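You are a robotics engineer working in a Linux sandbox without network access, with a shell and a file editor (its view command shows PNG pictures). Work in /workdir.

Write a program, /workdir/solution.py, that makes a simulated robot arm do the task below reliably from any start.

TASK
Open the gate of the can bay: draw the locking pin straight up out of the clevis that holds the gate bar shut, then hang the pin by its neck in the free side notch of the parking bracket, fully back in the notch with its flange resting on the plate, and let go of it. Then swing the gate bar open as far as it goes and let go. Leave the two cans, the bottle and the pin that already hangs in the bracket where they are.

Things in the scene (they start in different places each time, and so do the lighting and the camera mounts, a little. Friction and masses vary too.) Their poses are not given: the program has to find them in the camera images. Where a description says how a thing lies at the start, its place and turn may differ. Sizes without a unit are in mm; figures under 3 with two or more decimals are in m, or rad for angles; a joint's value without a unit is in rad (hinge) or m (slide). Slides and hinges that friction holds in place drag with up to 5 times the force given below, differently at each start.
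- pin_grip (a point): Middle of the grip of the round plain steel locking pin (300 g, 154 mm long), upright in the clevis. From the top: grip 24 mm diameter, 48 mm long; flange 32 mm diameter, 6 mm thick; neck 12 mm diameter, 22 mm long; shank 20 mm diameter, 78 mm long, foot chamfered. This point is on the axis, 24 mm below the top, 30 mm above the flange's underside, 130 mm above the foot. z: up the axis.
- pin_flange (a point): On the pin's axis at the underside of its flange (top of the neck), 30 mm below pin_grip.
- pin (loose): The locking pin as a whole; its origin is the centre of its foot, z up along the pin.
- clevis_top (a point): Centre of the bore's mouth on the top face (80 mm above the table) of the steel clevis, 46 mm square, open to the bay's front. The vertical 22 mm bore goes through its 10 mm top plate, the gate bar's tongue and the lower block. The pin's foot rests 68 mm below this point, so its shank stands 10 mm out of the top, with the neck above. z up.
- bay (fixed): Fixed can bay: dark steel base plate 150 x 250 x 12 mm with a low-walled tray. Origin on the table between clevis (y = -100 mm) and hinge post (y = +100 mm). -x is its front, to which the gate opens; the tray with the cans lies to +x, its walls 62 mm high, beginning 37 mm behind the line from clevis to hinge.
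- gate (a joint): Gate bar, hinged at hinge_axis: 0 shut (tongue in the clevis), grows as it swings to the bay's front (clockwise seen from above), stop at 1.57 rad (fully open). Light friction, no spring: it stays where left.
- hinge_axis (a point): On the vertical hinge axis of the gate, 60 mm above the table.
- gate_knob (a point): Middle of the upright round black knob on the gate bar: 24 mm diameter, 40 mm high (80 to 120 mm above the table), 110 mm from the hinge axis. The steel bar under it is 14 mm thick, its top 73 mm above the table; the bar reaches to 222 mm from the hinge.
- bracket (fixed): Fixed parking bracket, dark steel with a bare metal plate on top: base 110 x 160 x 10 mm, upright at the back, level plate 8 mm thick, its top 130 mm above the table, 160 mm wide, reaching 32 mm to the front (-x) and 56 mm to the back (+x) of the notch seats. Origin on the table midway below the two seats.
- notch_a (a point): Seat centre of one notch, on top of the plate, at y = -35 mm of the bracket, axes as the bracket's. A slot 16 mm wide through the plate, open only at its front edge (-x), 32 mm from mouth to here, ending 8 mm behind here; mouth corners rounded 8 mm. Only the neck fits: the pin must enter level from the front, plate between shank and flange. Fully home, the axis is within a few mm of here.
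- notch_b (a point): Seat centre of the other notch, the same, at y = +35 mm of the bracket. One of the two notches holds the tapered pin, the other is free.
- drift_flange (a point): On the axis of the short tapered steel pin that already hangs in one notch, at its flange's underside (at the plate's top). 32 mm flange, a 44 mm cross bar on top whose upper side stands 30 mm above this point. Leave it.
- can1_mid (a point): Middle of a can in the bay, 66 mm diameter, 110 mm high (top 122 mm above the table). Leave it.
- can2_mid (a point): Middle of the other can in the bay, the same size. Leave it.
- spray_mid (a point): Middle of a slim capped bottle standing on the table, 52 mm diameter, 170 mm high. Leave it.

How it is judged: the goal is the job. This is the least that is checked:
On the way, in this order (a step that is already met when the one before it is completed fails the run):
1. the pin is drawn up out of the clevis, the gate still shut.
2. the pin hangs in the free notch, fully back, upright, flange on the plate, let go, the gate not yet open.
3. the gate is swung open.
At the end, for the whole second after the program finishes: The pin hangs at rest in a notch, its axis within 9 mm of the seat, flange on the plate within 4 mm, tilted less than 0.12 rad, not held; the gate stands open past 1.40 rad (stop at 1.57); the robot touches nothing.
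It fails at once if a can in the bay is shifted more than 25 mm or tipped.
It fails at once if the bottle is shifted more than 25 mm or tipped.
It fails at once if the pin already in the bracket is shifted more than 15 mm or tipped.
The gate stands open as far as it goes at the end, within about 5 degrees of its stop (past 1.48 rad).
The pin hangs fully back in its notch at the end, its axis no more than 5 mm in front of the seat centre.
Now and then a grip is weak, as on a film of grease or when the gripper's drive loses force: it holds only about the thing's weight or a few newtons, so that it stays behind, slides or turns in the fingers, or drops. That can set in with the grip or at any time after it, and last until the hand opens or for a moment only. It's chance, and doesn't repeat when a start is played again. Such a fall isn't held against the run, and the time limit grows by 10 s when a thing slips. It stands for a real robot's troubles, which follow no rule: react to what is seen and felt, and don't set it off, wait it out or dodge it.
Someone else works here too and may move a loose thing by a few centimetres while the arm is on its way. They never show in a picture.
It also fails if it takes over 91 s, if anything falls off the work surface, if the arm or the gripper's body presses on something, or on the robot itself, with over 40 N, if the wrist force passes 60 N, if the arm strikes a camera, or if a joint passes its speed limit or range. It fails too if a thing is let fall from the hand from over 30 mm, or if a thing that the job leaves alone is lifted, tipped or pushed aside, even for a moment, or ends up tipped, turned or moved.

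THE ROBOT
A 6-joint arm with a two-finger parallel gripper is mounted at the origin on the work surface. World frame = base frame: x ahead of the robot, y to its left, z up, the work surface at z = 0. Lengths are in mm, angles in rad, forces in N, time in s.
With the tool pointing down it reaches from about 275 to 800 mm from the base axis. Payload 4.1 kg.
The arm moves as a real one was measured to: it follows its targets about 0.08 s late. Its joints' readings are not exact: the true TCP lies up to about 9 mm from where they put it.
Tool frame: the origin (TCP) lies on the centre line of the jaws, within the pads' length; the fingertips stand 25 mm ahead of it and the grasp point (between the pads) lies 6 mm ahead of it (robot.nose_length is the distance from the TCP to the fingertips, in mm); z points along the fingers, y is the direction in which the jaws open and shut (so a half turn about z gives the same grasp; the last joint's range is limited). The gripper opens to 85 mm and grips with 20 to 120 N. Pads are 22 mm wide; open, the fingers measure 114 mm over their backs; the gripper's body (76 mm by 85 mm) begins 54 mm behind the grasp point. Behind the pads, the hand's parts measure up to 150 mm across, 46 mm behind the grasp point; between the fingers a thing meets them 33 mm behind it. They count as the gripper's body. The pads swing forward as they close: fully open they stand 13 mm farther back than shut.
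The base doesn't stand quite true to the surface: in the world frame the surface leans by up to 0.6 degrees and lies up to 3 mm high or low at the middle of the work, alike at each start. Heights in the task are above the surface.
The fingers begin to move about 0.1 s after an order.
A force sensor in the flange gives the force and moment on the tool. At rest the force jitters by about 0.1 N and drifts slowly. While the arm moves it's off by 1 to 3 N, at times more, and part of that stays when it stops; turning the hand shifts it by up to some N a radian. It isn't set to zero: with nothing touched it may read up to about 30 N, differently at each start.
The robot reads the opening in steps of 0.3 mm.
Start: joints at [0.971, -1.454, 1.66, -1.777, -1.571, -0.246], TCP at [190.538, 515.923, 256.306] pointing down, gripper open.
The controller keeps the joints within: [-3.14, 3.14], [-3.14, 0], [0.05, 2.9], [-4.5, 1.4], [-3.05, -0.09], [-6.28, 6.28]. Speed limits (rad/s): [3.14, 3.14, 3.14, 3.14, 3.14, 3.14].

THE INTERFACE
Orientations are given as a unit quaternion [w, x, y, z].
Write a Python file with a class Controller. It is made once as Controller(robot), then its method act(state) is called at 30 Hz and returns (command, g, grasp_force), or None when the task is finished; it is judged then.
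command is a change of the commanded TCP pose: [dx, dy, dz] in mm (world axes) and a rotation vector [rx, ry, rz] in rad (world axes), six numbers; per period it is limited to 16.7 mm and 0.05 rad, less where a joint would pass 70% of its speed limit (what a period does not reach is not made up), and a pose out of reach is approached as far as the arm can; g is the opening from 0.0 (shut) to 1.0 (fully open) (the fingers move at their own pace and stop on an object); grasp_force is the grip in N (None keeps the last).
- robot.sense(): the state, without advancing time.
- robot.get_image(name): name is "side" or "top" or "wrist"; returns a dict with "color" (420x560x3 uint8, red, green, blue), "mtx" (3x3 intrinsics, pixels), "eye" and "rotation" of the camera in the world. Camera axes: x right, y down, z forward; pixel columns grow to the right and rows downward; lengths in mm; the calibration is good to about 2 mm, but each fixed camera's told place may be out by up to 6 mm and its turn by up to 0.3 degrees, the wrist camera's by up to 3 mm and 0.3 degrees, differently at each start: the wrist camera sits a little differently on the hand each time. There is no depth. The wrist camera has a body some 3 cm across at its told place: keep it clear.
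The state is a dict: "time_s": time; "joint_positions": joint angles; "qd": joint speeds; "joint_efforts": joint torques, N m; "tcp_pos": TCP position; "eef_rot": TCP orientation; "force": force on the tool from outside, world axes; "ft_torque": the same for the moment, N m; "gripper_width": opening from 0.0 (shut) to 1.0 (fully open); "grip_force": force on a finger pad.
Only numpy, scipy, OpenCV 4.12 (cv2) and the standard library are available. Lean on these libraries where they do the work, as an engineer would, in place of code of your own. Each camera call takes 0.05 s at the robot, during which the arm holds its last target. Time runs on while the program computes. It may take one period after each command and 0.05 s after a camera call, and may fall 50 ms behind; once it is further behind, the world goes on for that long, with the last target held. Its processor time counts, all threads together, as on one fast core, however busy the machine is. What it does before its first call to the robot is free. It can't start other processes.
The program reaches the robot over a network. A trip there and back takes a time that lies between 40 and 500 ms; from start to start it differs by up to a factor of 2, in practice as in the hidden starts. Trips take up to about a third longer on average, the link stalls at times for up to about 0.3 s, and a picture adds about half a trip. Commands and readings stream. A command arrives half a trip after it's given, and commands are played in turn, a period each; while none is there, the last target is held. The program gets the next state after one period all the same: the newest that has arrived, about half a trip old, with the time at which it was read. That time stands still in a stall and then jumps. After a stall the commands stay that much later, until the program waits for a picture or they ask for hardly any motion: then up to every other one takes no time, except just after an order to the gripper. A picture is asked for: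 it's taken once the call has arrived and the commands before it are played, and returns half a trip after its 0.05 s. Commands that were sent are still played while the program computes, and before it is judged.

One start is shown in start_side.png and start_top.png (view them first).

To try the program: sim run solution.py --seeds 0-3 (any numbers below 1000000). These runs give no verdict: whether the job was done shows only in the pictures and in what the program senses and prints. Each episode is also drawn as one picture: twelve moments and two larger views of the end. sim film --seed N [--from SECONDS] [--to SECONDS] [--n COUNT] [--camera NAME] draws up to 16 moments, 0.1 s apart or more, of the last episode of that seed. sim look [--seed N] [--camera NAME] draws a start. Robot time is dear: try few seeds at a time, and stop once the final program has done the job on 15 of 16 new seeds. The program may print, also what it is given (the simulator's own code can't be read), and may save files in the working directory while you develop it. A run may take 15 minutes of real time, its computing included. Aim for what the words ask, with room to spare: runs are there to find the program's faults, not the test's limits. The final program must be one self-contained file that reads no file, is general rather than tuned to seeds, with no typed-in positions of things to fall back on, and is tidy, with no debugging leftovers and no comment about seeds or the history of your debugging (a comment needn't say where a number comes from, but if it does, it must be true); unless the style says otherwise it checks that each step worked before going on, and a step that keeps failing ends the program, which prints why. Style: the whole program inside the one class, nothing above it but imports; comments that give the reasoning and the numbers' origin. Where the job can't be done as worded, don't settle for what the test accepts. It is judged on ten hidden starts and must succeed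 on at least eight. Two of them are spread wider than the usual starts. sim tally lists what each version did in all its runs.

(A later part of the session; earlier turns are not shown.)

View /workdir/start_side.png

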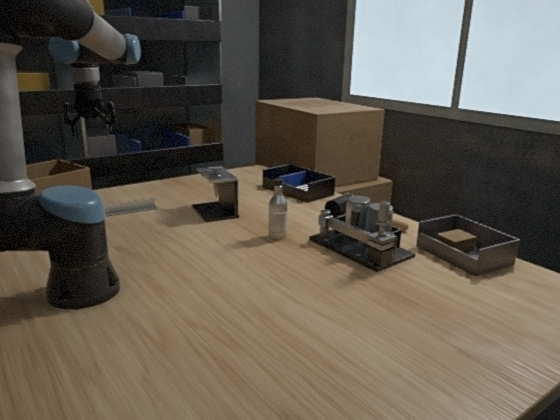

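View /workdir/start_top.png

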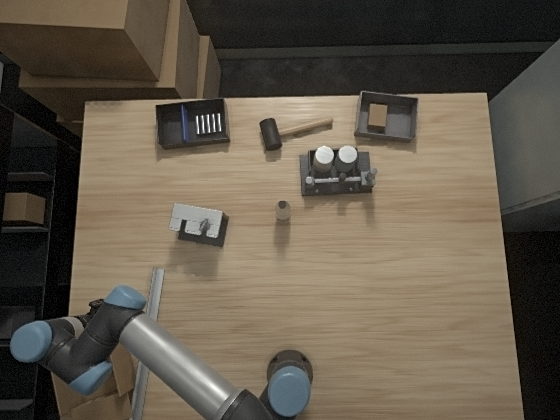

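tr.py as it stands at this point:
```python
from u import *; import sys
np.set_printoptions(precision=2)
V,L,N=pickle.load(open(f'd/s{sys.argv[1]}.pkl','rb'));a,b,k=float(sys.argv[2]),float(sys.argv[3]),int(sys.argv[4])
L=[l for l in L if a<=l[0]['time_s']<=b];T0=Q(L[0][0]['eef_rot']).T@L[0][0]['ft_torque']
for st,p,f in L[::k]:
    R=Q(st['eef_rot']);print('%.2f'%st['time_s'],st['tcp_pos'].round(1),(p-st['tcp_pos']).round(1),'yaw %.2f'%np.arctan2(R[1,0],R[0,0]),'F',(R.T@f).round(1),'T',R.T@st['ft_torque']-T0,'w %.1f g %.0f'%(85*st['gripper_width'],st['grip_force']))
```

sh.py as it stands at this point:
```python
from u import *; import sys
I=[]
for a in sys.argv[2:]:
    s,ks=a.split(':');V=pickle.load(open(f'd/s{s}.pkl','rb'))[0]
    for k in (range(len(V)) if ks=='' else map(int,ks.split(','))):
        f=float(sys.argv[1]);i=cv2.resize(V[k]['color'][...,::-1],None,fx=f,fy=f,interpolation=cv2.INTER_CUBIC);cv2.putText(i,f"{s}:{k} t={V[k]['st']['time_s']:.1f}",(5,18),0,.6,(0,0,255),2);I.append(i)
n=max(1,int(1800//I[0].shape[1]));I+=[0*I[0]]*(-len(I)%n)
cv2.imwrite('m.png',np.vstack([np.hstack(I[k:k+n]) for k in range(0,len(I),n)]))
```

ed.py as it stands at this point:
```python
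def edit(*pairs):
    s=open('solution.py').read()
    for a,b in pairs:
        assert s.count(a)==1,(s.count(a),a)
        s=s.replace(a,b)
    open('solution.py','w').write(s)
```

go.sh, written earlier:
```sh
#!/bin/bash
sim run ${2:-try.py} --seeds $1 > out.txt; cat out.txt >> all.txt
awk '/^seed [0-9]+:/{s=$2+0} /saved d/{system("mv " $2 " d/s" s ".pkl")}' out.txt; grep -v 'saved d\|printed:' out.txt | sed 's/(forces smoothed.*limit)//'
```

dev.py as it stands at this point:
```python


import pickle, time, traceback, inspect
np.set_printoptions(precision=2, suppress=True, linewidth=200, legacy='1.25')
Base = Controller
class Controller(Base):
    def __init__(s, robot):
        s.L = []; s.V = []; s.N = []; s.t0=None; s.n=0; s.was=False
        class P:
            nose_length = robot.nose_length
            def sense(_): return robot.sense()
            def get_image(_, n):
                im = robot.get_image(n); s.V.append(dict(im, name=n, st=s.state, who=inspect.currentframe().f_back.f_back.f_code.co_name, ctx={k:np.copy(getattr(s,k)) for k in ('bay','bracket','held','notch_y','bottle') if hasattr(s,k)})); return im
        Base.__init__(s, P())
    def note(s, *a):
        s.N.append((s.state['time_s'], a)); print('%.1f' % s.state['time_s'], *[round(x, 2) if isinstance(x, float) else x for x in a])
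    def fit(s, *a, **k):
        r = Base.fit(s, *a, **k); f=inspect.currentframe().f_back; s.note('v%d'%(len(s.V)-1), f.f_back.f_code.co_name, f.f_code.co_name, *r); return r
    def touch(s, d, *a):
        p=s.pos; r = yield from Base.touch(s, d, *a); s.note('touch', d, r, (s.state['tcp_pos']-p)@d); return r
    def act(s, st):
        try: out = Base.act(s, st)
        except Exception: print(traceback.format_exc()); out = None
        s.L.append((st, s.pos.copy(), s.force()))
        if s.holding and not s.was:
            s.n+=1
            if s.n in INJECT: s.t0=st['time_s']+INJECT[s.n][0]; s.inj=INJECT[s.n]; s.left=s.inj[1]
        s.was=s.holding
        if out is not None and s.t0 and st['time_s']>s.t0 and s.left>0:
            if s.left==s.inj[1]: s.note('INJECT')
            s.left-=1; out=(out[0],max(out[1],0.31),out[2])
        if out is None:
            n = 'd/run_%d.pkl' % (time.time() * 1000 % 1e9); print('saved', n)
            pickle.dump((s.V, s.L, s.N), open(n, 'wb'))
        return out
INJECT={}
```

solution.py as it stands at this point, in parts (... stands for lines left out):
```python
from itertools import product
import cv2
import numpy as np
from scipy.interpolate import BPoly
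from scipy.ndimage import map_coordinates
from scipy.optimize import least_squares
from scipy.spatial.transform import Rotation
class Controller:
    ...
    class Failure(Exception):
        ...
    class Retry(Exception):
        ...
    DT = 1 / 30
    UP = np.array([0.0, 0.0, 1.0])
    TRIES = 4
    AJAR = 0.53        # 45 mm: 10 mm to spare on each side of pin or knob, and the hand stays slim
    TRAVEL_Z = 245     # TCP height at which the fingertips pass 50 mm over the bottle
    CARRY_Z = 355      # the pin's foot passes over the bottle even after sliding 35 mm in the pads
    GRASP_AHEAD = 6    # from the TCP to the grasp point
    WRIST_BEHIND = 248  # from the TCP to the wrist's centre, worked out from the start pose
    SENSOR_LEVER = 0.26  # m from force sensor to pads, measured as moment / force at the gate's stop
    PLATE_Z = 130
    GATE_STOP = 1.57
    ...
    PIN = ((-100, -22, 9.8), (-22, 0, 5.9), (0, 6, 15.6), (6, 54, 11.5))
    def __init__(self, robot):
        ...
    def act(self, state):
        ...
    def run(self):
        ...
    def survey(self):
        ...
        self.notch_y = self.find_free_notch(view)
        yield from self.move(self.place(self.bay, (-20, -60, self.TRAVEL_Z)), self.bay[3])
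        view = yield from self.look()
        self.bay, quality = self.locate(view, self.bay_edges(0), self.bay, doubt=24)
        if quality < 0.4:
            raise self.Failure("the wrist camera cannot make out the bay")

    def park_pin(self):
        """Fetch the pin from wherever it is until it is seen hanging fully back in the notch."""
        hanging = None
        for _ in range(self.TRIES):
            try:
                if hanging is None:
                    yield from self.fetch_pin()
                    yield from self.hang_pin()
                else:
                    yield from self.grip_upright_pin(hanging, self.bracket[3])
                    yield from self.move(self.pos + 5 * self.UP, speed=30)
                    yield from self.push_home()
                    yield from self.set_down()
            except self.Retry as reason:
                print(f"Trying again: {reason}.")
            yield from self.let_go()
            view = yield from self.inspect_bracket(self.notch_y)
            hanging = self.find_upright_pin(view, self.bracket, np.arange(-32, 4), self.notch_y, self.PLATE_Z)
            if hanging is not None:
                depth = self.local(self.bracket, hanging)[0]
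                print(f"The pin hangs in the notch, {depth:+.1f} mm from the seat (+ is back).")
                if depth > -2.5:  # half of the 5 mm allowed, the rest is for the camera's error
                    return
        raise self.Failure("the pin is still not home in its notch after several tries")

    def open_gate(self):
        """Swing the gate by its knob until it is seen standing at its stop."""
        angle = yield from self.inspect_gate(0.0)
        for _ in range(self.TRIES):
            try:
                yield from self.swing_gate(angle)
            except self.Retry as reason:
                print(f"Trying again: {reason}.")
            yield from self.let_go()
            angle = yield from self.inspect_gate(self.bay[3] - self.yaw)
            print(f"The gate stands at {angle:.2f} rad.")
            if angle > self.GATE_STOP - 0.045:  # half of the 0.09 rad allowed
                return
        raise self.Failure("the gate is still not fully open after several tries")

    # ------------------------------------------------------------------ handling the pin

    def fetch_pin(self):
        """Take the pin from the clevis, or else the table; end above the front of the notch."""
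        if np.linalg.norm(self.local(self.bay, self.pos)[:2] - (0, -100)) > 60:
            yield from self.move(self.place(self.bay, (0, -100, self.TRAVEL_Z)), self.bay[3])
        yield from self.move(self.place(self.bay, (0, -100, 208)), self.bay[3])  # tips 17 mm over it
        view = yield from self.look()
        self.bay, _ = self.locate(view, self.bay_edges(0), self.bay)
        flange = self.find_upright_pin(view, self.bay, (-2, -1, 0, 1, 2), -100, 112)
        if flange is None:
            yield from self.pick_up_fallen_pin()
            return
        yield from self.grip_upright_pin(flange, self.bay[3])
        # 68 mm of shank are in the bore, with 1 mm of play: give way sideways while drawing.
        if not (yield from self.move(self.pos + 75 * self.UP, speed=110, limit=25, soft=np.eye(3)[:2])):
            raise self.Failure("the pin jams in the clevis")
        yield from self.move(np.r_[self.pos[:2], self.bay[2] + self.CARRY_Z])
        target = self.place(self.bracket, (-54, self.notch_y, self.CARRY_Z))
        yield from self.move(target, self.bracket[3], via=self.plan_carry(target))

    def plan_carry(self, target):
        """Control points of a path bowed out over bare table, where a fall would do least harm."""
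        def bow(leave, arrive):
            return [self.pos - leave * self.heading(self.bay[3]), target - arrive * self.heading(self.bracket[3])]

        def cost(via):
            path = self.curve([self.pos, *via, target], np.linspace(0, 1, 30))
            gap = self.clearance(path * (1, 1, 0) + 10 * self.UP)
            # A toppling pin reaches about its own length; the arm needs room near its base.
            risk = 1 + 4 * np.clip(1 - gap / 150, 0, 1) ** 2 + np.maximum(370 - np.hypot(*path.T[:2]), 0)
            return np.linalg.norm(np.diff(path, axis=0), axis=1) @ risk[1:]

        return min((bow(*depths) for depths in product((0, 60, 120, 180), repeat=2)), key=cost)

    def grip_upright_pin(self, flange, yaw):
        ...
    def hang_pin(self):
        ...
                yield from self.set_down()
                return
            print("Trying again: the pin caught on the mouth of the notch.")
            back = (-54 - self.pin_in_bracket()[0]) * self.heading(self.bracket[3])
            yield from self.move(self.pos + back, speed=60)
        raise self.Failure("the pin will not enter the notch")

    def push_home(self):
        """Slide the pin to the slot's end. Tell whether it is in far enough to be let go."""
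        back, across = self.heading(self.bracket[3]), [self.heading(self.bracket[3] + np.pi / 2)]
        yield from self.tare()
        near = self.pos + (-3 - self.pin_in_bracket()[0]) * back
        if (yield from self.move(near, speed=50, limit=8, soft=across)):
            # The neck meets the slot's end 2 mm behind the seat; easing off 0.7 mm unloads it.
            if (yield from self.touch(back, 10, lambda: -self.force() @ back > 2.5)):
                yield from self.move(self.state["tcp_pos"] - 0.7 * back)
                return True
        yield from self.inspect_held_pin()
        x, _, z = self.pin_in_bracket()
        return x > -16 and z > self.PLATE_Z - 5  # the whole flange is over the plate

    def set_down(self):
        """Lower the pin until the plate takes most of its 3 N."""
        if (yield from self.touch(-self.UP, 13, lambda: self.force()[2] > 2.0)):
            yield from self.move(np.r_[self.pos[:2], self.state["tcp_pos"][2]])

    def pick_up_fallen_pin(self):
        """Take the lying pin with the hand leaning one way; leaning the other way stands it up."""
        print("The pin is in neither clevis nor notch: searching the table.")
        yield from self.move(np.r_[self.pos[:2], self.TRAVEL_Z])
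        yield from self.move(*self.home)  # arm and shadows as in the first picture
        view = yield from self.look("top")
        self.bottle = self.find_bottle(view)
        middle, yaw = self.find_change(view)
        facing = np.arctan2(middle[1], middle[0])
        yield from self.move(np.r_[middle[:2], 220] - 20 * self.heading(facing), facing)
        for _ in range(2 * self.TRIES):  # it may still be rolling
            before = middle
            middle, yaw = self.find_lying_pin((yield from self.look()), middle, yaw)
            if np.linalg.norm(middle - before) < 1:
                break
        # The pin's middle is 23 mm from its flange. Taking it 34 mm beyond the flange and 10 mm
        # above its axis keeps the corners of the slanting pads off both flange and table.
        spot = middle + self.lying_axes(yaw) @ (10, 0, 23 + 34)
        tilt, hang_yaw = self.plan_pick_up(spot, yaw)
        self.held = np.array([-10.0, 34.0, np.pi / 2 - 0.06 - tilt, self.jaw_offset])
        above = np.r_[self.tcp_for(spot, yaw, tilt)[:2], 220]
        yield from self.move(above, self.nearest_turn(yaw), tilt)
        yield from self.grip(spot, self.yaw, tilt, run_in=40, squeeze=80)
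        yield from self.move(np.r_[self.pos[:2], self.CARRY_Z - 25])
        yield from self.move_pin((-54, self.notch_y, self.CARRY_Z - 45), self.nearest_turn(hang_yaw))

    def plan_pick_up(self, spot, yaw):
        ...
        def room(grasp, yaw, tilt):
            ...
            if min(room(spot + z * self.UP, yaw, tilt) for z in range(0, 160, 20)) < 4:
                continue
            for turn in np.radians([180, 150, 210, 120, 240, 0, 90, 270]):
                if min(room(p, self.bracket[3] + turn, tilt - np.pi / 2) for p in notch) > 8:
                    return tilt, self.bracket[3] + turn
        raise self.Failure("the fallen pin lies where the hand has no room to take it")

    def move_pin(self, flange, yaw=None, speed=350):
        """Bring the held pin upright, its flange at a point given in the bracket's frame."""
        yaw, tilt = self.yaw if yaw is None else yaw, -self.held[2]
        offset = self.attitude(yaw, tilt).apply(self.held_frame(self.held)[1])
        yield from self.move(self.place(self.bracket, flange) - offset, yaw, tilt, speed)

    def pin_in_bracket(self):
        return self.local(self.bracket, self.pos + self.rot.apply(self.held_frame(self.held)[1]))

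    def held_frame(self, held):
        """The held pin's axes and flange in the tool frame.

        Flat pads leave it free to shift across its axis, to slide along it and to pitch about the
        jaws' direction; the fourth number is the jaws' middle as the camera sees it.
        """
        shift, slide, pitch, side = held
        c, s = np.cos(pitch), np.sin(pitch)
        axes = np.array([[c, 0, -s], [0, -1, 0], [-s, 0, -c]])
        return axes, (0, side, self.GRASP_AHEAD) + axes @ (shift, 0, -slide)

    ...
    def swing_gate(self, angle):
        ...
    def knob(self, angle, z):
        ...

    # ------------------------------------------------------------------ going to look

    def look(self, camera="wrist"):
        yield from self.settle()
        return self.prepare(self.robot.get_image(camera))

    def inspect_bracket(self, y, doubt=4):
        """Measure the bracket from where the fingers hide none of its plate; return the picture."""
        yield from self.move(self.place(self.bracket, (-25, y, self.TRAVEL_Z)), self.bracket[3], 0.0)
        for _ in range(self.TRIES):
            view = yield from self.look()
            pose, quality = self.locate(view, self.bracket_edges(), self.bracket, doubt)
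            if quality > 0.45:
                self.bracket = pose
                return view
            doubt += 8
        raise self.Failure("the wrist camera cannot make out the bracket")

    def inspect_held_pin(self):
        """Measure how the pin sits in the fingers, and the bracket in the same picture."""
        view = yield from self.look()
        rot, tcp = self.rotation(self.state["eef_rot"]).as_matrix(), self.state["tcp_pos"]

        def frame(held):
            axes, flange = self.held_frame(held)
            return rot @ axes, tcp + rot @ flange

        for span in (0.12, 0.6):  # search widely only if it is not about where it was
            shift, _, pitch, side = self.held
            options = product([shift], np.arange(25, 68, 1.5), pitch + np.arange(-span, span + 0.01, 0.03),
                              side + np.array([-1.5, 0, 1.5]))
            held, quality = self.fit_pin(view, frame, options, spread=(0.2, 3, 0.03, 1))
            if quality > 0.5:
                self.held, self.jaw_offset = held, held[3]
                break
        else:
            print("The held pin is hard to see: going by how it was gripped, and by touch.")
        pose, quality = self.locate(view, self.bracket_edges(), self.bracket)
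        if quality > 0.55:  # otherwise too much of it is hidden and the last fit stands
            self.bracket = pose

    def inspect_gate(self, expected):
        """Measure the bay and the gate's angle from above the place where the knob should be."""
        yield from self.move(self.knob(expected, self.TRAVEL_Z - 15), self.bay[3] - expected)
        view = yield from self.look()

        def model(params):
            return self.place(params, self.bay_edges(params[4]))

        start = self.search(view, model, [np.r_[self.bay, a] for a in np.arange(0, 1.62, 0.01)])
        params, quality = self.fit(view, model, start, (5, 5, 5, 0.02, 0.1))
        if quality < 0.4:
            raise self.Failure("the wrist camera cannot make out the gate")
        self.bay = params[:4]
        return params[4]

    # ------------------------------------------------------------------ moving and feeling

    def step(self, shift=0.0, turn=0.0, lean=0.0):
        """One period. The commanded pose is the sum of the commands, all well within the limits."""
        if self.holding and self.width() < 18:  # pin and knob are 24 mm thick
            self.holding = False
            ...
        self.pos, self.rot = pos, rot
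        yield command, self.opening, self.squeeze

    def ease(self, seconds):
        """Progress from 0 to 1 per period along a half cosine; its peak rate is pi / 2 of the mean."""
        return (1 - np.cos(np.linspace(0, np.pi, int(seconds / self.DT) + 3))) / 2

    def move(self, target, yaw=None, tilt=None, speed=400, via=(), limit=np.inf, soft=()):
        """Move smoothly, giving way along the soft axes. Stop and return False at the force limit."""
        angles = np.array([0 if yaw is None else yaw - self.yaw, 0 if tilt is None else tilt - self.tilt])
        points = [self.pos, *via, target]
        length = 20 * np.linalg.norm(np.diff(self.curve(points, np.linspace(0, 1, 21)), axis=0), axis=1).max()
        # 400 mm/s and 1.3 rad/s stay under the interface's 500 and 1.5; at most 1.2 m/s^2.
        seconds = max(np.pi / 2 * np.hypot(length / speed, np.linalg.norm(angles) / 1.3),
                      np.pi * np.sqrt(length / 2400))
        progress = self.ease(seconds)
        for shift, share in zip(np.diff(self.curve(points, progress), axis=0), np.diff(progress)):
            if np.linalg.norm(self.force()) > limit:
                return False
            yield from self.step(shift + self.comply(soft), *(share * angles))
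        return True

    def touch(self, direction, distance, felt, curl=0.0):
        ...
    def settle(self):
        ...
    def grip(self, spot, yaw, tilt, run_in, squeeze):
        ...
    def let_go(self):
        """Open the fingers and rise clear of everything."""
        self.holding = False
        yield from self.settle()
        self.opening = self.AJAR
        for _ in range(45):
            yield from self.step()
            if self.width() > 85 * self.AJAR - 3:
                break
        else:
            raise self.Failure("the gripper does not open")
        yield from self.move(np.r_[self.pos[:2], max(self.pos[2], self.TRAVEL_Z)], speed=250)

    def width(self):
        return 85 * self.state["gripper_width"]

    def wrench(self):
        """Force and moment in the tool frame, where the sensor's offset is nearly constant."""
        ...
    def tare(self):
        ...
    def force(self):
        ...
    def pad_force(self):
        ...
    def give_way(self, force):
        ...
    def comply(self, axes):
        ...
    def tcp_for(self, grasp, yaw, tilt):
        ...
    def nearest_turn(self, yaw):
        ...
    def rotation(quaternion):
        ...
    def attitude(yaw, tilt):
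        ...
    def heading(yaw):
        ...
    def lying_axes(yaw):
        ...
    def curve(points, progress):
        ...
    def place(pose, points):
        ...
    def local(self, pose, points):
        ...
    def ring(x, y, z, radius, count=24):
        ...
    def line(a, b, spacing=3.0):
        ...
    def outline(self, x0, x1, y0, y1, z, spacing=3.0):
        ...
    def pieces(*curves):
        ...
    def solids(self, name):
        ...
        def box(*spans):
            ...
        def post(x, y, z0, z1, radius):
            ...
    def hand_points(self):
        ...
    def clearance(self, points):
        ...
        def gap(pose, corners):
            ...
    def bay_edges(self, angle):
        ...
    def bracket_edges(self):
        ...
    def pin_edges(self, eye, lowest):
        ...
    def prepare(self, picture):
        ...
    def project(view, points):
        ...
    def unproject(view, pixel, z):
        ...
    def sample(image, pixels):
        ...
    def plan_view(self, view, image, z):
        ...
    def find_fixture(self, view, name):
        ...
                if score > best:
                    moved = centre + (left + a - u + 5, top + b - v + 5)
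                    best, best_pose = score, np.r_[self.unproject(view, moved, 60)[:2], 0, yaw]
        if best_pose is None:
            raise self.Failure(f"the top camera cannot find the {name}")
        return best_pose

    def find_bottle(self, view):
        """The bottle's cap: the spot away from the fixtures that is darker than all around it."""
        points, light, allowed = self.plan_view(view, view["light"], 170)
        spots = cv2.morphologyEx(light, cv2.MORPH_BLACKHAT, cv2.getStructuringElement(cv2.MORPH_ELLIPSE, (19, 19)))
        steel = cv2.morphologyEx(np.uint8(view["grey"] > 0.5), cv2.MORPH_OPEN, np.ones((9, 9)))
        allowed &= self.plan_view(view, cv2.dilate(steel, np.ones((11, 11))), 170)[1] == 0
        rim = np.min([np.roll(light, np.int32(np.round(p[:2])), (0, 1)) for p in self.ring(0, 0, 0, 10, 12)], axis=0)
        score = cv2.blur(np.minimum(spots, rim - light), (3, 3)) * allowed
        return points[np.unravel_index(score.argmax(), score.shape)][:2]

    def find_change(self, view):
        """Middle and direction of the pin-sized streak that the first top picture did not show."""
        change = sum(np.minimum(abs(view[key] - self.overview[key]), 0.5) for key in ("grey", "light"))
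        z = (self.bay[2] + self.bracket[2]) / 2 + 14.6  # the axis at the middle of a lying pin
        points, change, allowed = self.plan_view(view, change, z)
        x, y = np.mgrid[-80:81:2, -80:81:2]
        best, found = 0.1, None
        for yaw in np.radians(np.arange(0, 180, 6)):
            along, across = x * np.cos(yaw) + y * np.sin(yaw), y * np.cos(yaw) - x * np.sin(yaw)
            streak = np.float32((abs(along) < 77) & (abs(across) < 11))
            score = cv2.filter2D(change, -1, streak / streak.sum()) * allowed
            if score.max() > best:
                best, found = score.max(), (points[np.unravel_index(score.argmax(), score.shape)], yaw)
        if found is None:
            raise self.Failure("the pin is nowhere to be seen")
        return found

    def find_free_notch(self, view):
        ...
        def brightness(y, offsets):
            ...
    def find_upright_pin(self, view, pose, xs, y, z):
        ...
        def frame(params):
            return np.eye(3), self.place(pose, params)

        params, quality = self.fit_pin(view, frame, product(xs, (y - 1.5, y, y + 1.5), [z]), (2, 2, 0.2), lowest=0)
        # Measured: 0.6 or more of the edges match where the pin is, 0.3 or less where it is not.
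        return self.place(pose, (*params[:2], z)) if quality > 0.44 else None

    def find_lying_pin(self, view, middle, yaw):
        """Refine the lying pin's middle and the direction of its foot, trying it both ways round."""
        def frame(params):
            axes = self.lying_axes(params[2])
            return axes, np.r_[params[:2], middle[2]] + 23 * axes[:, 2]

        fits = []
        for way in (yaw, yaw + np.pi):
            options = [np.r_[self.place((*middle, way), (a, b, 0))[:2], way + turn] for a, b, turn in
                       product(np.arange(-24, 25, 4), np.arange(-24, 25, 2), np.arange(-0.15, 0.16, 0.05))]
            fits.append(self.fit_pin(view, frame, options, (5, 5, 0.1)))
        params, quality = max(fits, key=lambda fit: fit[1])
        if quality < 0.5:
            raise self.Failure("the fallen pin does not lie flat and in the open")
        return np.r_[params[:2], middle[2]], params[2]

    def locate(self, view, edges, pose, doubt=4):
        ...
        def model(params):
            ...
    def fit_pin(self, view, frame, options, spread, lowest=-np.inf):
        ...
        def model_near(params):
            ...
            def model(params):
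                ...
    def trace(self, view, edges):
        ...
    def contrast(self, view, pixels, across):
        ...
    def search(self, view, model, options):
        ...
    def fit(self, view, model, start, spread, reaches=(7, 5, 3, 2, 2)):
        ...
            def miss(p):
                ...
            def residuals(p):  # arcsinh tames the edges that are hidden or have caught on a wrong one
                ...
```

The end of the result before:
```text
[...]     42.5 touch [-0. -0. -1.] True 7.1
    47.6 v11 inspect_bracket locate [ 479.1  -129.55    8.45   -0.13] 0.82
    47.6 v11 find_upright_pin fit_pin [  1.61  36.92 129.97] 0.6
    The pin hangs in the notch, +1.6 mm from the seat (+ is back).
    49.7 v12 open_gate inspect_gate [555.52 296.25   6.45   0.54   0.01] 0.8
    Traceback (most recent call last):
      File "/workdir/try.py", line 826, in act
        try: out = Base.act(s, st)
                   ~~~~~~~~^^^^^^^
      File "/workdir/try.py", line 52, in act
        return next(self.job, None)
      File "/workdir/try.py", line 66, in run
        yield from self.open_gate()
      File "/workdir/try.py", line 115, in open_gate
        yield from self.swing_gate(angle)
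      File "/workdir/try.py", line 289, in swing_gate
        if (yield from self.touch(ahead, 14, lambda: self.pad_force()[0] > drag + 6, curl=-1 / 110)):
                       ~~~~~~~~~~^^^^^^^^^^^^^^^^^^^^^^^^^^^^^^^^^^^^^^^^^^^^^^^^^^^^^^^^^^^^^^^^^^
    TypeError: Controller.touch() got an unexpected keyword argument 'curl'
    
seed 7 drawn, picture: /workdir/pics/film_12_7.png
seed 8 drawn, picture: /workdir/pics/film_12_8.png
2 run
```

```bash
cd /workdir; sed -i 's/def touch(s, d, \*a):/def touch(s, d, *a, **k):/; s/Base.touch(s, d, \*a)/Base.touch(s, d, *a, **k)/' dev.py; python3 tr.py 5 18.8 23.6 4; python3 sh.py 1.06 7:6,7,8,9,10,11 8:7,9,10; sim film --seed 7 --from 27 --to 48 --n 16
```

View /workdir/m.png

```text
18.81 [ 583.4 -365.7  212.3] [-0.1  0.1  0.1] yaw -0.44 F [0.3 0.2 0.1] T [0. 0. 0.] w 45.2 g 0
19.08 [ 583.4 -365.6  212.4] [-0.5  0.5 -1.2] yaw -0.44 F [0.3 0.6 0.3] T [0.   0.02 0.01] w 45.2 g 0
19.23 [ 583.  -365.1  211.9] [-0.1  0.  -3.1] yaw -0.44 F [-0.2  0.1 -0.2] T [ 0.03 -0.03  0.  ] w 45.2 g 0
19.36 [ 582.9 -365.1  209.1] [ 0.  -0.  -0.3] yaw -0.44 F [ 0.1 -0.3  0.7] T [0.03 0.01 0.02] w 45.2 g 0
19.50 [ 583.  -365.1  208.8] [ 0.   0.  -0.1] yaw -0.44 F [-0.   0.1  0.1] T [0.02 0.03 0.02] w 45.2 g 0
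19.63 [ 583.  -365.1  208.8] [-0.   0.  -2.2] yaw -0.44 F [ 0.1 -0.1 -0.2] T [0.02 0.03 0.03] w 45.2 g 0
19.76 [ 583.  -365.1  207.6] [-0.   0.  -5.7] yaw -0.44 F [-0.4 -0.3 -0.3] T [0.04 0.   0.02] w 45.2 g 0
19.88 [ 583.  -365.1  204. ] [-0.   0.  -8.9] yaw -0.44 F [-0.3 -0.   0.1] T [ 0.   -0.02 -0.01] w 45.2 g 0
20.02 [ 583.  -365.1  197.5] [ -0.    0.  -10.7] yaw -0.44 F [-0.4  0.3 -1.2] T [ 0.02 -0.01  0.  ] w 45.2 g 0
20.16 [ 583.  -365.1  189.6] [ -0.    0.  -11.6] yaw -0.44 F [-0.5  0.5 -0.2] T [ 0.03 -0.01  0.01] w 45.2 g 0
20.30 [ 583.  -365.1  180.4] [ -0.    0.  -10.8] yaw -0.44 F [-0.9 -0.1  0.2] T [ 0.01 -0.01  0.01] w 45.2 g 0
20.43 [ 583.  -365.1  171.7] [ 0.  -0.  -9.4] yaw -0.44 F [-0.4  0.3  0.2] T [0.01 0.   0.  ] w 45.2 g 0
20.56 [ 582.9 -365.1  164.5] [ 0.  -0.  -7.5] yaw -0.44 F [-0.2  0.2 -1.1] T [0.04 0.02 0.02] w 45.2 g 0
20.70 [ 583.  -365.1  158.2] [ 0.  0. -4.] yaw -0.44 F [0.2 1.  0.6] T [ 0.01 -0.    0.01] w 45.2 g 0
20.82 [ 582.9 -365.1  154.8] [ 0. -0. -1.] yaw -0.44 F [-0.8  0.7  0.5] T [-0.01 -0.01 -0.01] w 45.2 g 0
20.96 [ 582.9 -365.1  153.8] [ 0. -0.  0.] yaw -0.44 F [-0.5  0.5 -0.5] T [ 0.   -0.01 -0.  ] w 45.2 g 0
21.08 [ 583.  -365.1  153.8] [0. 0. 0.] yaw -0.44 F [-0.2 -0.3  0.1] T [ 0.01 -0.01  0.  ] w 45.2 g 0
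21.23 [ 583.  -365.1  153.8] [-0.  0. -0.] yaw -0.44 F [ 0.4 -0.2  0.3] T [ 0.01 -0.    0.  ] w 42.7 g 0
21.36 [ 583.  -365.1  153.8] [-0. -0. -0.] yaw -0.44 F [-1.2  4.5 -6. ] T [-0.46 -0.33  0.  ] w 23.3 g 18
21.49 [ 583.  -365.1  153.9] [-0.   0.  -0.1] yaw -0.44 F [-0.1 -0.3 -0.7] T [ 0.05 -0.04  0.  ] w 23.3 g 22
21.62 [ 583.  -365.2  154. ] [-0.1  0.1 -0.2] yaw -0.44 F [ 0.3 -0.7  1.3] T [0.09 0.06 0.01] w 22.4 g 60
21.77 [ 583.  -365.1  153.9] [-0.  -0.   0.6] yaw -0.44 F [ 0.  -0.5 -0.1] T [0.08 0.01 0.01] w 23.5 g 8
21.90 [ 582.9 -365.1  154. ] [ 0.  -0.1  5.5] yaw -0.44 F [ 0.  -0.7  1.3] T [ 0.06 -0.01  0.  ] w 23.5 g 8
22.03 [ 582.9 -365.   157.3] [ 0.1 -0.1 11.5] yaw -0.44 F [0.1 0.2 1.1] T [0.02 0.02 0.  ] w 23.5 g 8
22.17 [ 582.9 -365.   165.2] [ 0.1 -0.1 15.9] yaw -0.44 F [ 0.5 -1.   2. ] T [0.06 0.02 0.02] w 23.5 g 7
22.28 [ 582.9 -365.1  175.1] [ 0.  -0.  19.7] yaw -0.44 F [-0.3 -1.7  0.9] T [ 0.05 -0.    0.01] w 23.5 g 5
22.43 [ 582.9 -365.1  190.1] [ 0.  -0.  17.9] yaw -0.44 F [-0.2 -0.9  0.7] T [0.02 0.01 0.01] w 23.3 g 8
22.56 [ 583.  -365.1  202.9] [-0.   0.  13.6] yaw -0.44 F [1.3 0.7 0.7] T [-0.02  0.02  0.01] w 15.6 g 0
22.70 [ 583.1 -365.2  215.2] [-0.1  0.1  1.4] yaw -0.44 F [-0.2 -1.1 -0.9] T [-0.01  0.02  0.01] w 0.0 g 0
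22.82 [ 583.  -365.2  216.7] [-0.   0.  -0.1] yaw -0.44 F [ 0.  -0.6  0.9] T [0.01 0.   0.01] w 0.0 g 0
22.96 [ 583.  -365.1  216.6] [-0.  0. -0.] yaw -0.44 F [-0.1 -0.5  1. ] T [-0.    0.    0.01] w 0.0 g 0
23.10 [ 582.9 -365.1  216.6] [0. 0. 0.] yaw -0.44 F [ 0.1 -0.5  0.9] T [0.   0.01 0.01] w 12.0 g 0
23.23 [ 582.9 -365.1  216.6] [ 0. -0.  0.] yaw -0.44 F [-0.1 -0.5  0.9] T [-0.    0.    0.01] w 30.7 g 0
23.36 [ 582.9 -365.1  216.6] [0.  0.  1.9] yaw -0.44 F [ 0.1 -0.5  0.8] T [0.   0.01 0.  ] w 44.9 g 0
23.50 [ 582.9 -365.1  216.6] [ 0.   0.  14.2] yaw -0.44 F [ 0.3 -0.6  0.9] T [0.   0.01 0.01] w 45.2 g 0
picture: /workdir/pics/part_0_7.png
```

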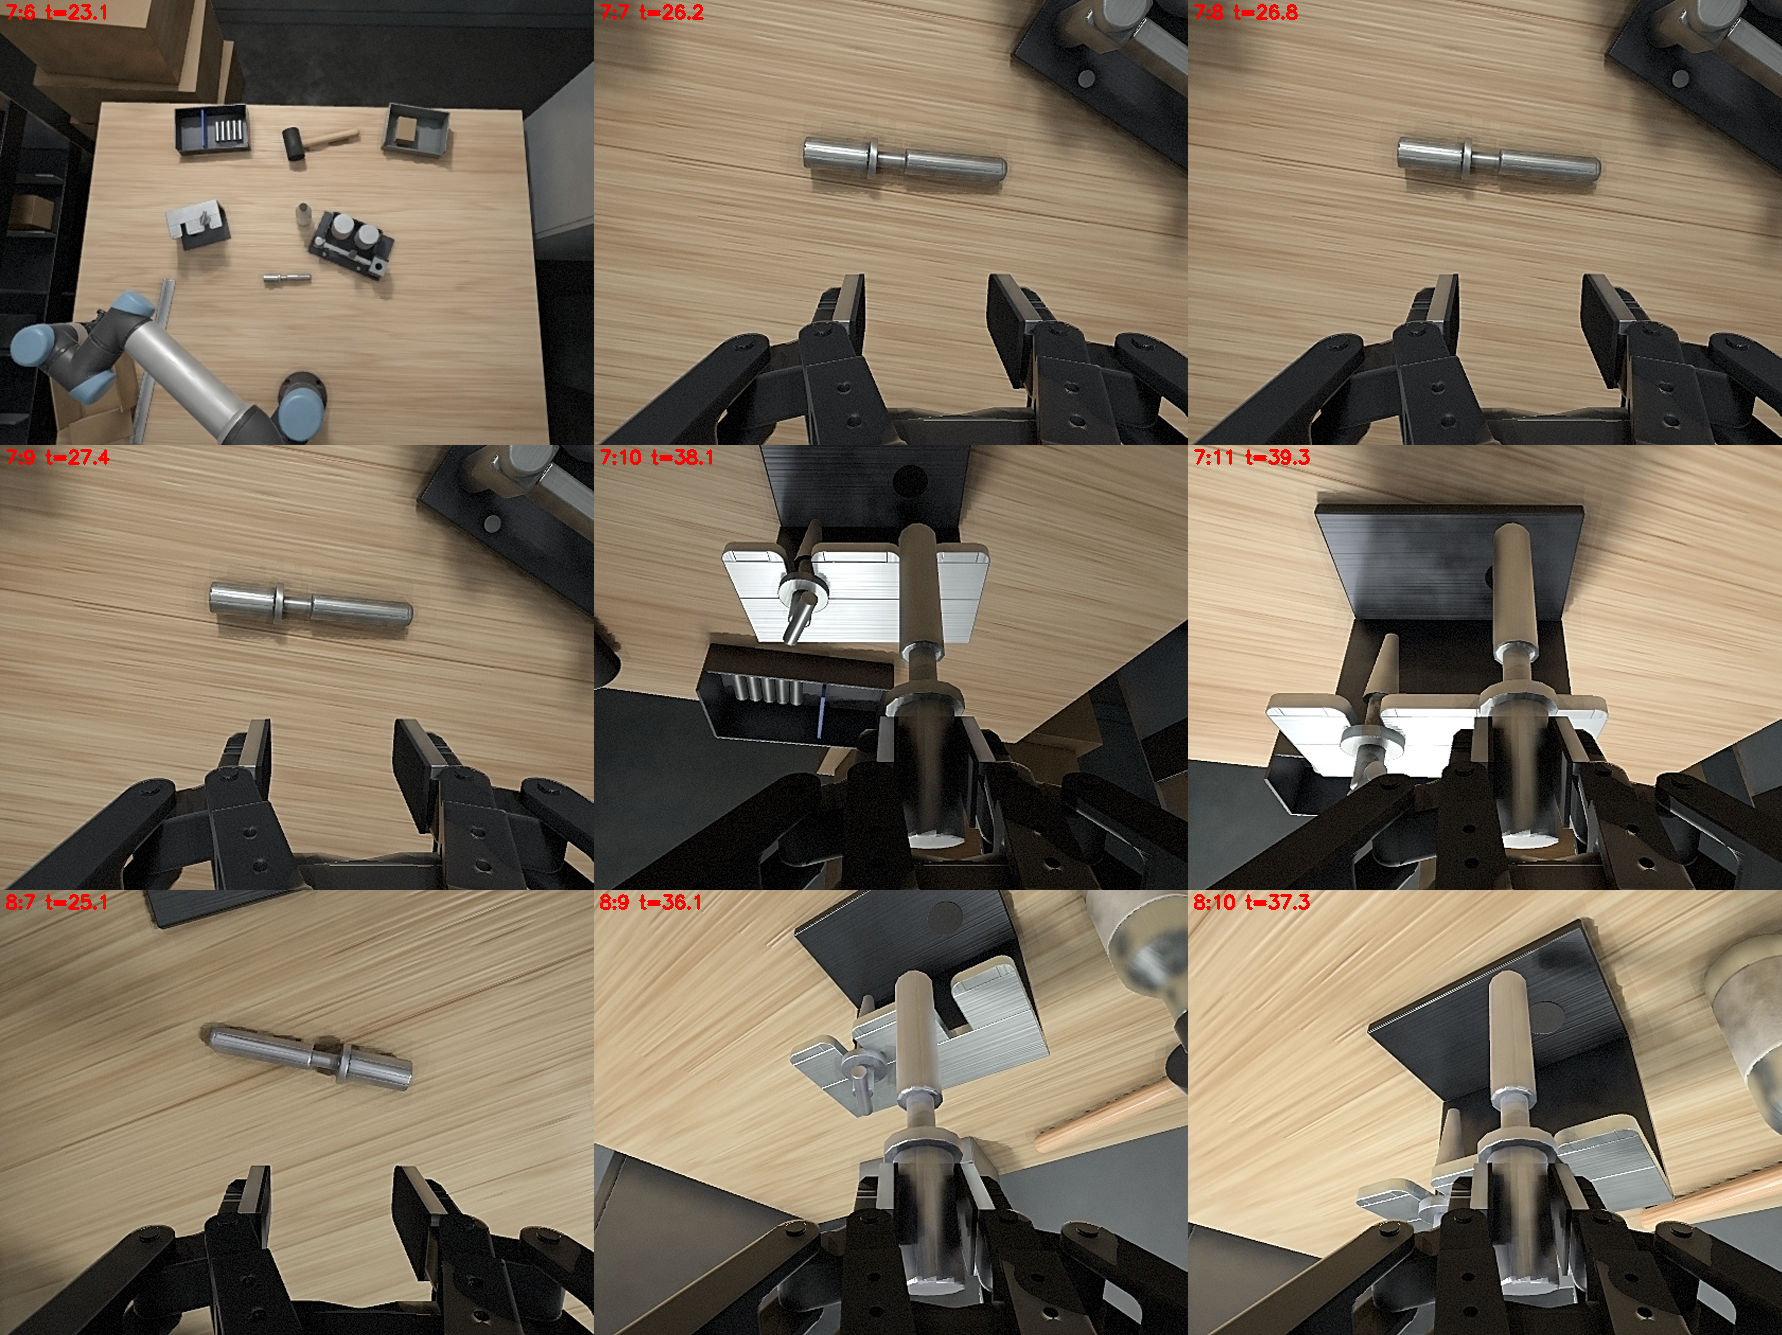

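```bash
cd /workdir; python3 - <<'E'
from ed import edit
s=open('solution.py').read()
def span(a,b): return s[s.index(a):s.index(b)]
edit((span('    def park_pin','    def open_gate'),'''    def park_pin(self):
        """Fetch the pin from wherever it is until it is seen hanging fully back in the notch."""
        hanging = None
        for _ in range(self.TRIES):
            try:
                if hanging is not None:
                    yield from self.reseat_pin(hanging)
                else:
                    if not (self.hand_over(self.bay, -100) and (yield from self.draw_pin())):
                        yield from self.pick_up_fallen_pin()
                    yield from self.hang_pin()
            except self.Retry as reason:
                print(f"Trying again: {reason}.")
            yield from self.let_go()
            hanging = (yield from self.inspect_notch()) if self.hand_over(self.bracket, self.notch_y) else None
            if hanging is not None:
                depth = self.local(self.bracket, hanging)[0]
                print(f"The pin hangs in the notch, {depth:+.1f} mm from the seat (+ is back).")
                if depth > -2.5:  # half of the 5 mm allowed, the rest is for the camera's error
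                    return
        raise self.Failure("the pin is still not home in its notch after several tries")

    def hand_over(self, pose, y):
        """Whether the pin, let go about here, could be in the bore or slot at y of a fixture."""
        return np.linalg.norm(self.local(pose, self.pos)[:2] - (0, y)) < 90

'''),
(span('    def fetch_pin','    def plan_carry'),'''    def draw_pin(self):
        """Draw the pin and carry it to the front of the notch; False if it is not in the clevis."""
        flange = yield from self.inspect_clevis()
        if flange is None:
            return False
        yield from self.grip_upright_pin(flange, self.bay[3])
        # 68 mm of shank are in the bore, with 1 mm of play: give way sideways while drawing.
        level = np.eye(3)[:2]
        if not (yield from self.move(self.pos + 75 * self.UP, speed=110, limit=25, soft=level, stop=self.grip_is_weak)):
            reason = "the grip is weak" if self.grip_is_weak() else "the pin binds in the clevis"
            # Put it back for a new grip. It may have slid, so see first how far down it has to go.
            self.measure_held_pin((yield from self.look()))
            gap = self.held_flange()[2] - flange[2]
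            yield from self.move(self.pos - max(gap - 4, 0) * self.UP, speed=50, limit=10, soft=level)
            yield from self.set_down()
            raise self.Retry(reason)
        yield from self.move(np.r_[self.pos[:2], self.bay[2] + self.CARRY_Z])
        target = self.place(self.bracket, (-54, self.notch_y, self.CARRY_Z))
        yield from self.move(target, self.bracket[3], via=self.plan_carry(target))
        return True

'''),
('''    def push_home(self):''','''    def reseat_pin(self, flange):
        """Take the pin that hangs short of the seat and bring it fully back."""
        yield from self.grip_upright_pin(flange, self.bracket[3])
        yield from self.move(self.pos + 5 * self.UP, speed=30)
        yield from self.push_home()
        yield from self.set_down()

    def push_home(self):'''),
('''        """Lower the pin until the plate takes most of its 3 N."""''','''        """Lower the pin until something pushes back with 2 N; the pin weighs 3 N."""'''),
('''        print("The pin is in neither clevis nor notch: searching the table.")
        yield from self.move(np.r_[self.pos[:2], self.TRAVEL_Z])
        yield from self.move(*self.home)''','''        print("The pin has fallen: searching the table.")
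        yield from self.move(np.r_[self.pos[:2], max(self.pos[2], self.TRAVEL_Z)])
        yield from self.circle_to(*self.home)'''),
('''        yield from self.move(np.r_[middle[:2], 220] - 20 * self.heading(facing), facing)
''','''        radius = np.clip(np.hypot(*middle[:2]) - 20, 290, 780)
        yield from self.circle_to(radius * self.heading(facing) + 230 * self.UP, facing)
'''),
('''        above = np.r_[self.tcp_for(spot, yaw, tilt)[:2], 220]
        yield from self.move(above, self.nearest_turn(yaw), tilt)
''','''        # The hand turns only while upright: leaning, it would swing the wrist in towards the base.
        yield from self.move(self.pos, self.nearest_turn(yaw))
'''),
('''        yield from self.move(np.r_[self.pos[:2], self.CARRY_Z - 25])
        yield from self.move_pin((-54, self.notch_y, self.CARRY_Z - 45), self.nearest_turn(hang_yaw))
''','''        yield from self.move(np.r_[self.pos[:2], self.TRAVEL_Z])
        yield from self.move(radius * self.heading(facing) + self.CARRY_Z * self.UP, tilt=0.0)
        front = self.place(self.bracket, (-54, self.notch_y, self.CARRY_Z))
        yield from self.circle_to(front, self.nearest_turn(hang_yaw))
        yield from self.move(front, tilt=-self.held[2])
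'''),
(span('    def move_pin','    def held_frame'),'''    def move_pin(self, flange, speed=350):
        """Bring the held pin upright, its flange at a point given in the bracket's frame."""
        tilt = -self.held[2]
        offset = self.attitude(self.yaw, tilt).apply(self.held_frame(self.held)[1])
        yield from self.move(self.place(self.bracket, flange) - offset, tilt=tilt, speed=speed)

    def held_flange(self):
        return self.pos + self.rot.apply(self.held_frame(self.held)[1])

    def pin_in_bracket(self):
        return self.local(self.bracket, self.held_flange())

'''),
(span('    def inspect_bracket','    def inspect_gate'),'''    def inspect_bracket(self, y, doubt=4):
        """Measure the bracket from where the fingers hide none of its plate; return the picture."""
        yield from self.move(self.place(self.bracket, (-25, y, self.TRAVEL_Z)), self.bracket[3])
        for _ in range(self.TRIES):
            view = yield from self.look()
            pose, quality = self.locate(view, self.bracket_edges(), self.bracket, doubt)
            if quality > 0.55:  # true fits measured 0.75 or more
                self.bracket = pose
                return view
            doubt += 8
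        raise self.Failure("the wrist camera cannot make out the bracket")

    def inspect_bay(self, viewpoint, doubt=4):
        """Measure the bay, its gate still shut, from a point in its frame; return the picture."""
        yield from self.move(self.place(self.bay, viewpoint), self.bay[3])
        for _ in range(self.TRIES):
            view = yield from self.look()
            pose, quality = self.locate(view, self.bay_edges(0), self.bay, doubt)
            if quality > 0.45:  # true fits measured 0.6 or more; the cans hide part of the base
                self.bay = pose
                return view
            doubt += 8
        raise self.Failure("the wrist camera cannot make out the bay")

    def inspect_clevis(self):
        """The pin's flange if it is in the clevis. Glare can hide steel, so None takes two views."""
        for viewpoint in ((0, -100, 208), (-25, -80, 220)):  # fingertips 17 mm or more over the pin
            view = yield from self.inspect_bay(viewpoint)
            flange = self.find_upright_pin(view, self.bay, range(-2, 3), -100, 112)
            if flange is not None:
                break
        return flange

    def inspect_notch(self):
        """The pin's flange if it hangs anywhere along the free slot; None again takes two views."""
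        for y in (self.notch_y, 0):
            view = yield from self.inspect_bracket(y)
            flange = self.find_upright_pin(view, self.bracket, range(-32, 4), self.notch_y, self.PLATE_Z)
            if flange is not None:
                break
        return flange

    def inspect_held_pin(self):
        """Measure pin and bracket in one picture, so that the camera's own error cancels."""
        view = yield from self.look()
        self.measure_held_pin(view)
        pose, quality = self.locate(view, self.bracket_edges(), self.bracket)
        if quality > 0.7:  # otherwise too much of it is hidden and the last fit stands
            self.bracket = pose

'''),
('''    def find_lying_pin(''','''    def measure_held_pin(self, view):
        """Update how the pin sits in the fingers: it may have slid or turned."""
        rot, tcp = self.rotation(self.state["eef_rot"]).as_matrix(), self.state["tcp_pos"]

        def frame(held):
            axes, flange = self.held_frame(held)
            return rot @ axes, tcp + rot @ flange

        shift, _, pitch, side = self.held
        for span in (0.12, 0.6):  # search widely only if it is not about where it was
            options = product([shift], np.arange(25, 72, 1.5), pitch + np.arange(-span, span + 0.01, 0.03),
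                              side + np.array([-1.5, 0, 1.5]))
            held, quality = self.fit_pin(view, frame, options, spread=(0.2, 3, 0.03, 1))
            if quality > 0.5:
                self.held, self.jaw_offset = held, held[3]
                return
        print("The held pin is hard to see: going by how it was gripped, and by touch.")

    def find_lying_pin('''),
('''limit=np.inf, soft=()):
        """Move smoothly, giving way along the soft axes. Stop and return False at the force limit."""''','''limit=np.inf, soft=(), stop=None):
        """Move smoothly, giving way along the soft axes. False if the force limit or stop() ends it."""'''),
("if np.linalg.norm(self.force()) > limit:","if np.linalg.norm(self.force()) > limit or (stop and stop()):"),
('''    def touch(''','''    def circle_to(self, target, yaw):
        """Move on an arc about the base, where a straight line could cut inside the arm's reach."""
        a, b = (np.arctan2(p[1], p[0]) for p in (self.pos, target))
        radius = (np.hypot(*self.pos[:2]) + np.hypot(*target[:2])) / 2 / np.cos((a - b) / 2)
        corner = radius * self.heading((a + b) / 2) + max(self.pos[2], target[2]) * self.UP
        yield from self.move(target, yaw, via=[corner])

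    def touch('''),
('''        """Open the fingers and rise clear of everything."""''','''        """Open the fingers, rise clear of everything and point straight down."""'''),
('''self.TRAVEL_Z)], speed=250)
''','''self.TRAVEL_Z)], speed=250)
        yield from self.move(self.pos, tilt=0.0)

    def grip_is_weak(self):
        """A sound grip measured about the force ordered, one that lost the pin a tenth of it."""
        return self.state["grip_force"] < 0.2 * self.squeeze
'''),
(span('    def find_bottle','    def find_change'),'''    def find_bottle(self, view):
        """The bottle's cap: a spot off the large steel things, darker and greyer than all around."""
        points, dark, allowed = self.plan_view(view, 0.75 * view["grey"] - view["light"], 170)
        steel = cv2.morphologyEx(np.uint8(view["grey"] > 0.5), cv2.MORPH_OPEN, np.ones((9, 9)))
        allowed &= self.plan_view(view, cv2.dilate(steel, np.ones((11, 11))), 170)[1] == 0
        dark = cv2.blur(dark, (7, 7))
        around = cv2.dilate(dark, cv2.circle(np.zeros((25, 25), np.uint8), (12, 12), 12, 1))  # 24 mm out
        return points[np.unravel_index(np.argmax((dark - around) * allowed), dark.shape)][:2]

'''))
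E
F='grep -v locate'
(cat solution.py dev.py; echo "INJECT={1:(6.3,8),3:(1.5,20)}") > try.py; ./go.sh 9-10 | $F
# feigned weak reading during the draw, then a brief loosening in the carry
(cat solution.py dev.py; cat <<'E'
INJECT={2:(3.0,2)}
Controller.grip_is_weak=lambda s: (s.n==1 and s.state['tcp_pos'][2]>195) or Base.grip_is_weak(s)
E
) > try.py; ./go.sh 11 | $F
```

```text
seed 9: ran (25.82 s, 1.75 s of it while the program computed)
  peaks : {'wrist_N': 5.08, 'joint_speed': 0.3}
    5.5 v3 find_upright_pin fit_pin [ -0.51 -99.82 112.01] 0.76
    13.5 v4 measure_held_pin fit_pin [ 0.02 28.96  0.    1.79] 0.72
    14.7 v5 measure_held_pin fit_pin [ 0.07 28.94  0.    1.76] 0.7
    14.9 INJECT
    Trying again: it slipped out of the fingers.
    17.0 v6 find_upright_pin fit_pin [-30.49 -33.88 130.  ] 0.38
    17.8 v7 find_upright_pin fit_pin [-30.51 -32.67 130.  ] 0.35
    The pin has fallen: searching the table.
    23.4 v9 find_lying_pin fit_pin [395.3  126.13   0.22] 0.68
    23.4 v9 find_lying_pin fit_pin [393.93 122.05   3.31] 0.53
    24.0 v10 find_lying_pin fit_pin [395.38 126.09   0.22] 0.69
    24.0 v10 find_lying_pin fit_pin [393.89 122.01   3.31] 0.53
    Stopped: the fallen pin lies where the hand has no room to take it.
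seed 10: ran (81.91 s, 2.48 s of it while the program computed)
  peaks : {'wrist_N': 18.5, 'joint_speed': 0.44}
    7.1 v3 find_upright_pin fit_pin [  -0.95 -100.79  111.97] 0.82
    15.1 v4 measure_held_pin fit_pin [-0.02 31.19  0.01 -0.87] 0.82
    16.2 v5 measure_held_pin fit_pin [ 0.01 31.19  0.01 -0.99] 0.79
    16.5 INJECT
    Trying again: it slipped out of the fingers.
    18.7 v6 find_upright_pin fit_pin [-31.42 -37.03 129.99] 0.45
    The pin hangs in the notch, -31.4 mm from the seat (+ is back).
    Trying again: the fingers closed to 0 mm instead of 24.
    23.5 v7 find_upright_pin fit_pin [-30.77 -35.89 129.99] 0.4
    24.2 v8 find_upright_pin fit_pin [-30.67 -31.85 130.  ] 0.33
    The pin has fallen: searching the table.
    34.9 v10 find_lying_pin fit_pin [ 476.32 -243.25    0.32] 0.69
    34.9 v10 find_lying_pin fit_pin [ 473.58 -242.15    3.46] 0.56
    35.6 v11 find_lying_pin fit_pin [ 476.52 -243.59    0.27] 0.74
    35.6 v11 find_lying_pin fit_pin [ 473.25 -242.2     3.46] 0.56
    49.0 v12 measure_held_pin fit_pin [-10.01  36.94   0.68  -1.64] 0.69
    50.1 v13 measure_held_pin fit_pin [-10.06  31.81   0.71  -1.76] 0.61
    53.7 touch [0.95 0.3  0.  ] True 4.8
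    55.0 touch [-0. -0. -1.] True 5.84
    61.1 v14 find_upright_pin fit_pin [  1.23 -35.07 130.  ] 0.82
    The pin hangs in the notch, +1.2 mm from the seat (+ is back).
    63.2 v15 open_gate inspect_gate [505.93 172.51   4.65  -0.36   0.  ] 0.84
    67.9 INJECT
    Trying again: it slipped out of the fingers.
    71.0 v16 open_gate inspect_gate [507.31 171.13   3.58  -0.35   0.65] 0.77
    The gate stands at 0.65 rad.
    78.3 touch [ 0.29  0.96 -0.  ] True 5.94
    80.2 v17 open_gate inspect_gate [507.45 170.88   3.25  -0.35   1.58] 0.76
    The gate stands at 1.58 rad.
seed 9 drawn, picture: /workdir/pics/film_14_9.png
seed 10 drawn, picture: /workdir/pics/film_14_10.png
2 run
seed 11: ran (47.68 s, 0.84 s of it while the program computed)
  peaks : {'wrist_N': 13.3, 'joint_speed': 0.34}
    7.8 v3 find_upright_pin fit_pin [  -0.96 -100.01  111.98] 0.82
    11.8 v4 measure_held_pin fit_pin [ 0.04 30.7   0.01  1.34] 0.67
    14.5 touch [-0. -0. -1.] True 3.5
    Trying again: the grip is weak.
    16.5 v5 find_upright_pin fit_pin [ -0.72 -99.86 111.97] 0.85
    22.5 INJECT
    25.0 v6 measure_held_pin fit_pin [-0.   63.15  0.    1.32] 0.9
    26.0 v7 measure_held_pin fit_pin [ 0.01 62.92  0.    1.35] 0.91
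    29.4 touch [ 0.94 -0.34  0.  ] True 5.74
    30.9 touch [-0. -0. -1.] True 7.56
    32.6 v8 find_upright_pin fit_pin [  0.76 -35.85 129.94] 0.7
    The pin hangs in the notch, +0.8 mm from the seat (+ is back).
    35.2 v9 open_gate inspect_gate [587.92 155.88   4.47  -0.1   -0.  ] 0.77
    44.0 touch [ 0.05  1.   -0.  ] True 8.65
    46.0 v10 open_gate inspect_gate [587.87 159.23   4.52  -0.09   1.58] 0.78
    The gate stands at 1.58 rad.
seed 11 drawn, picture: /workdir/pics/film_15_11.png
1 run
```

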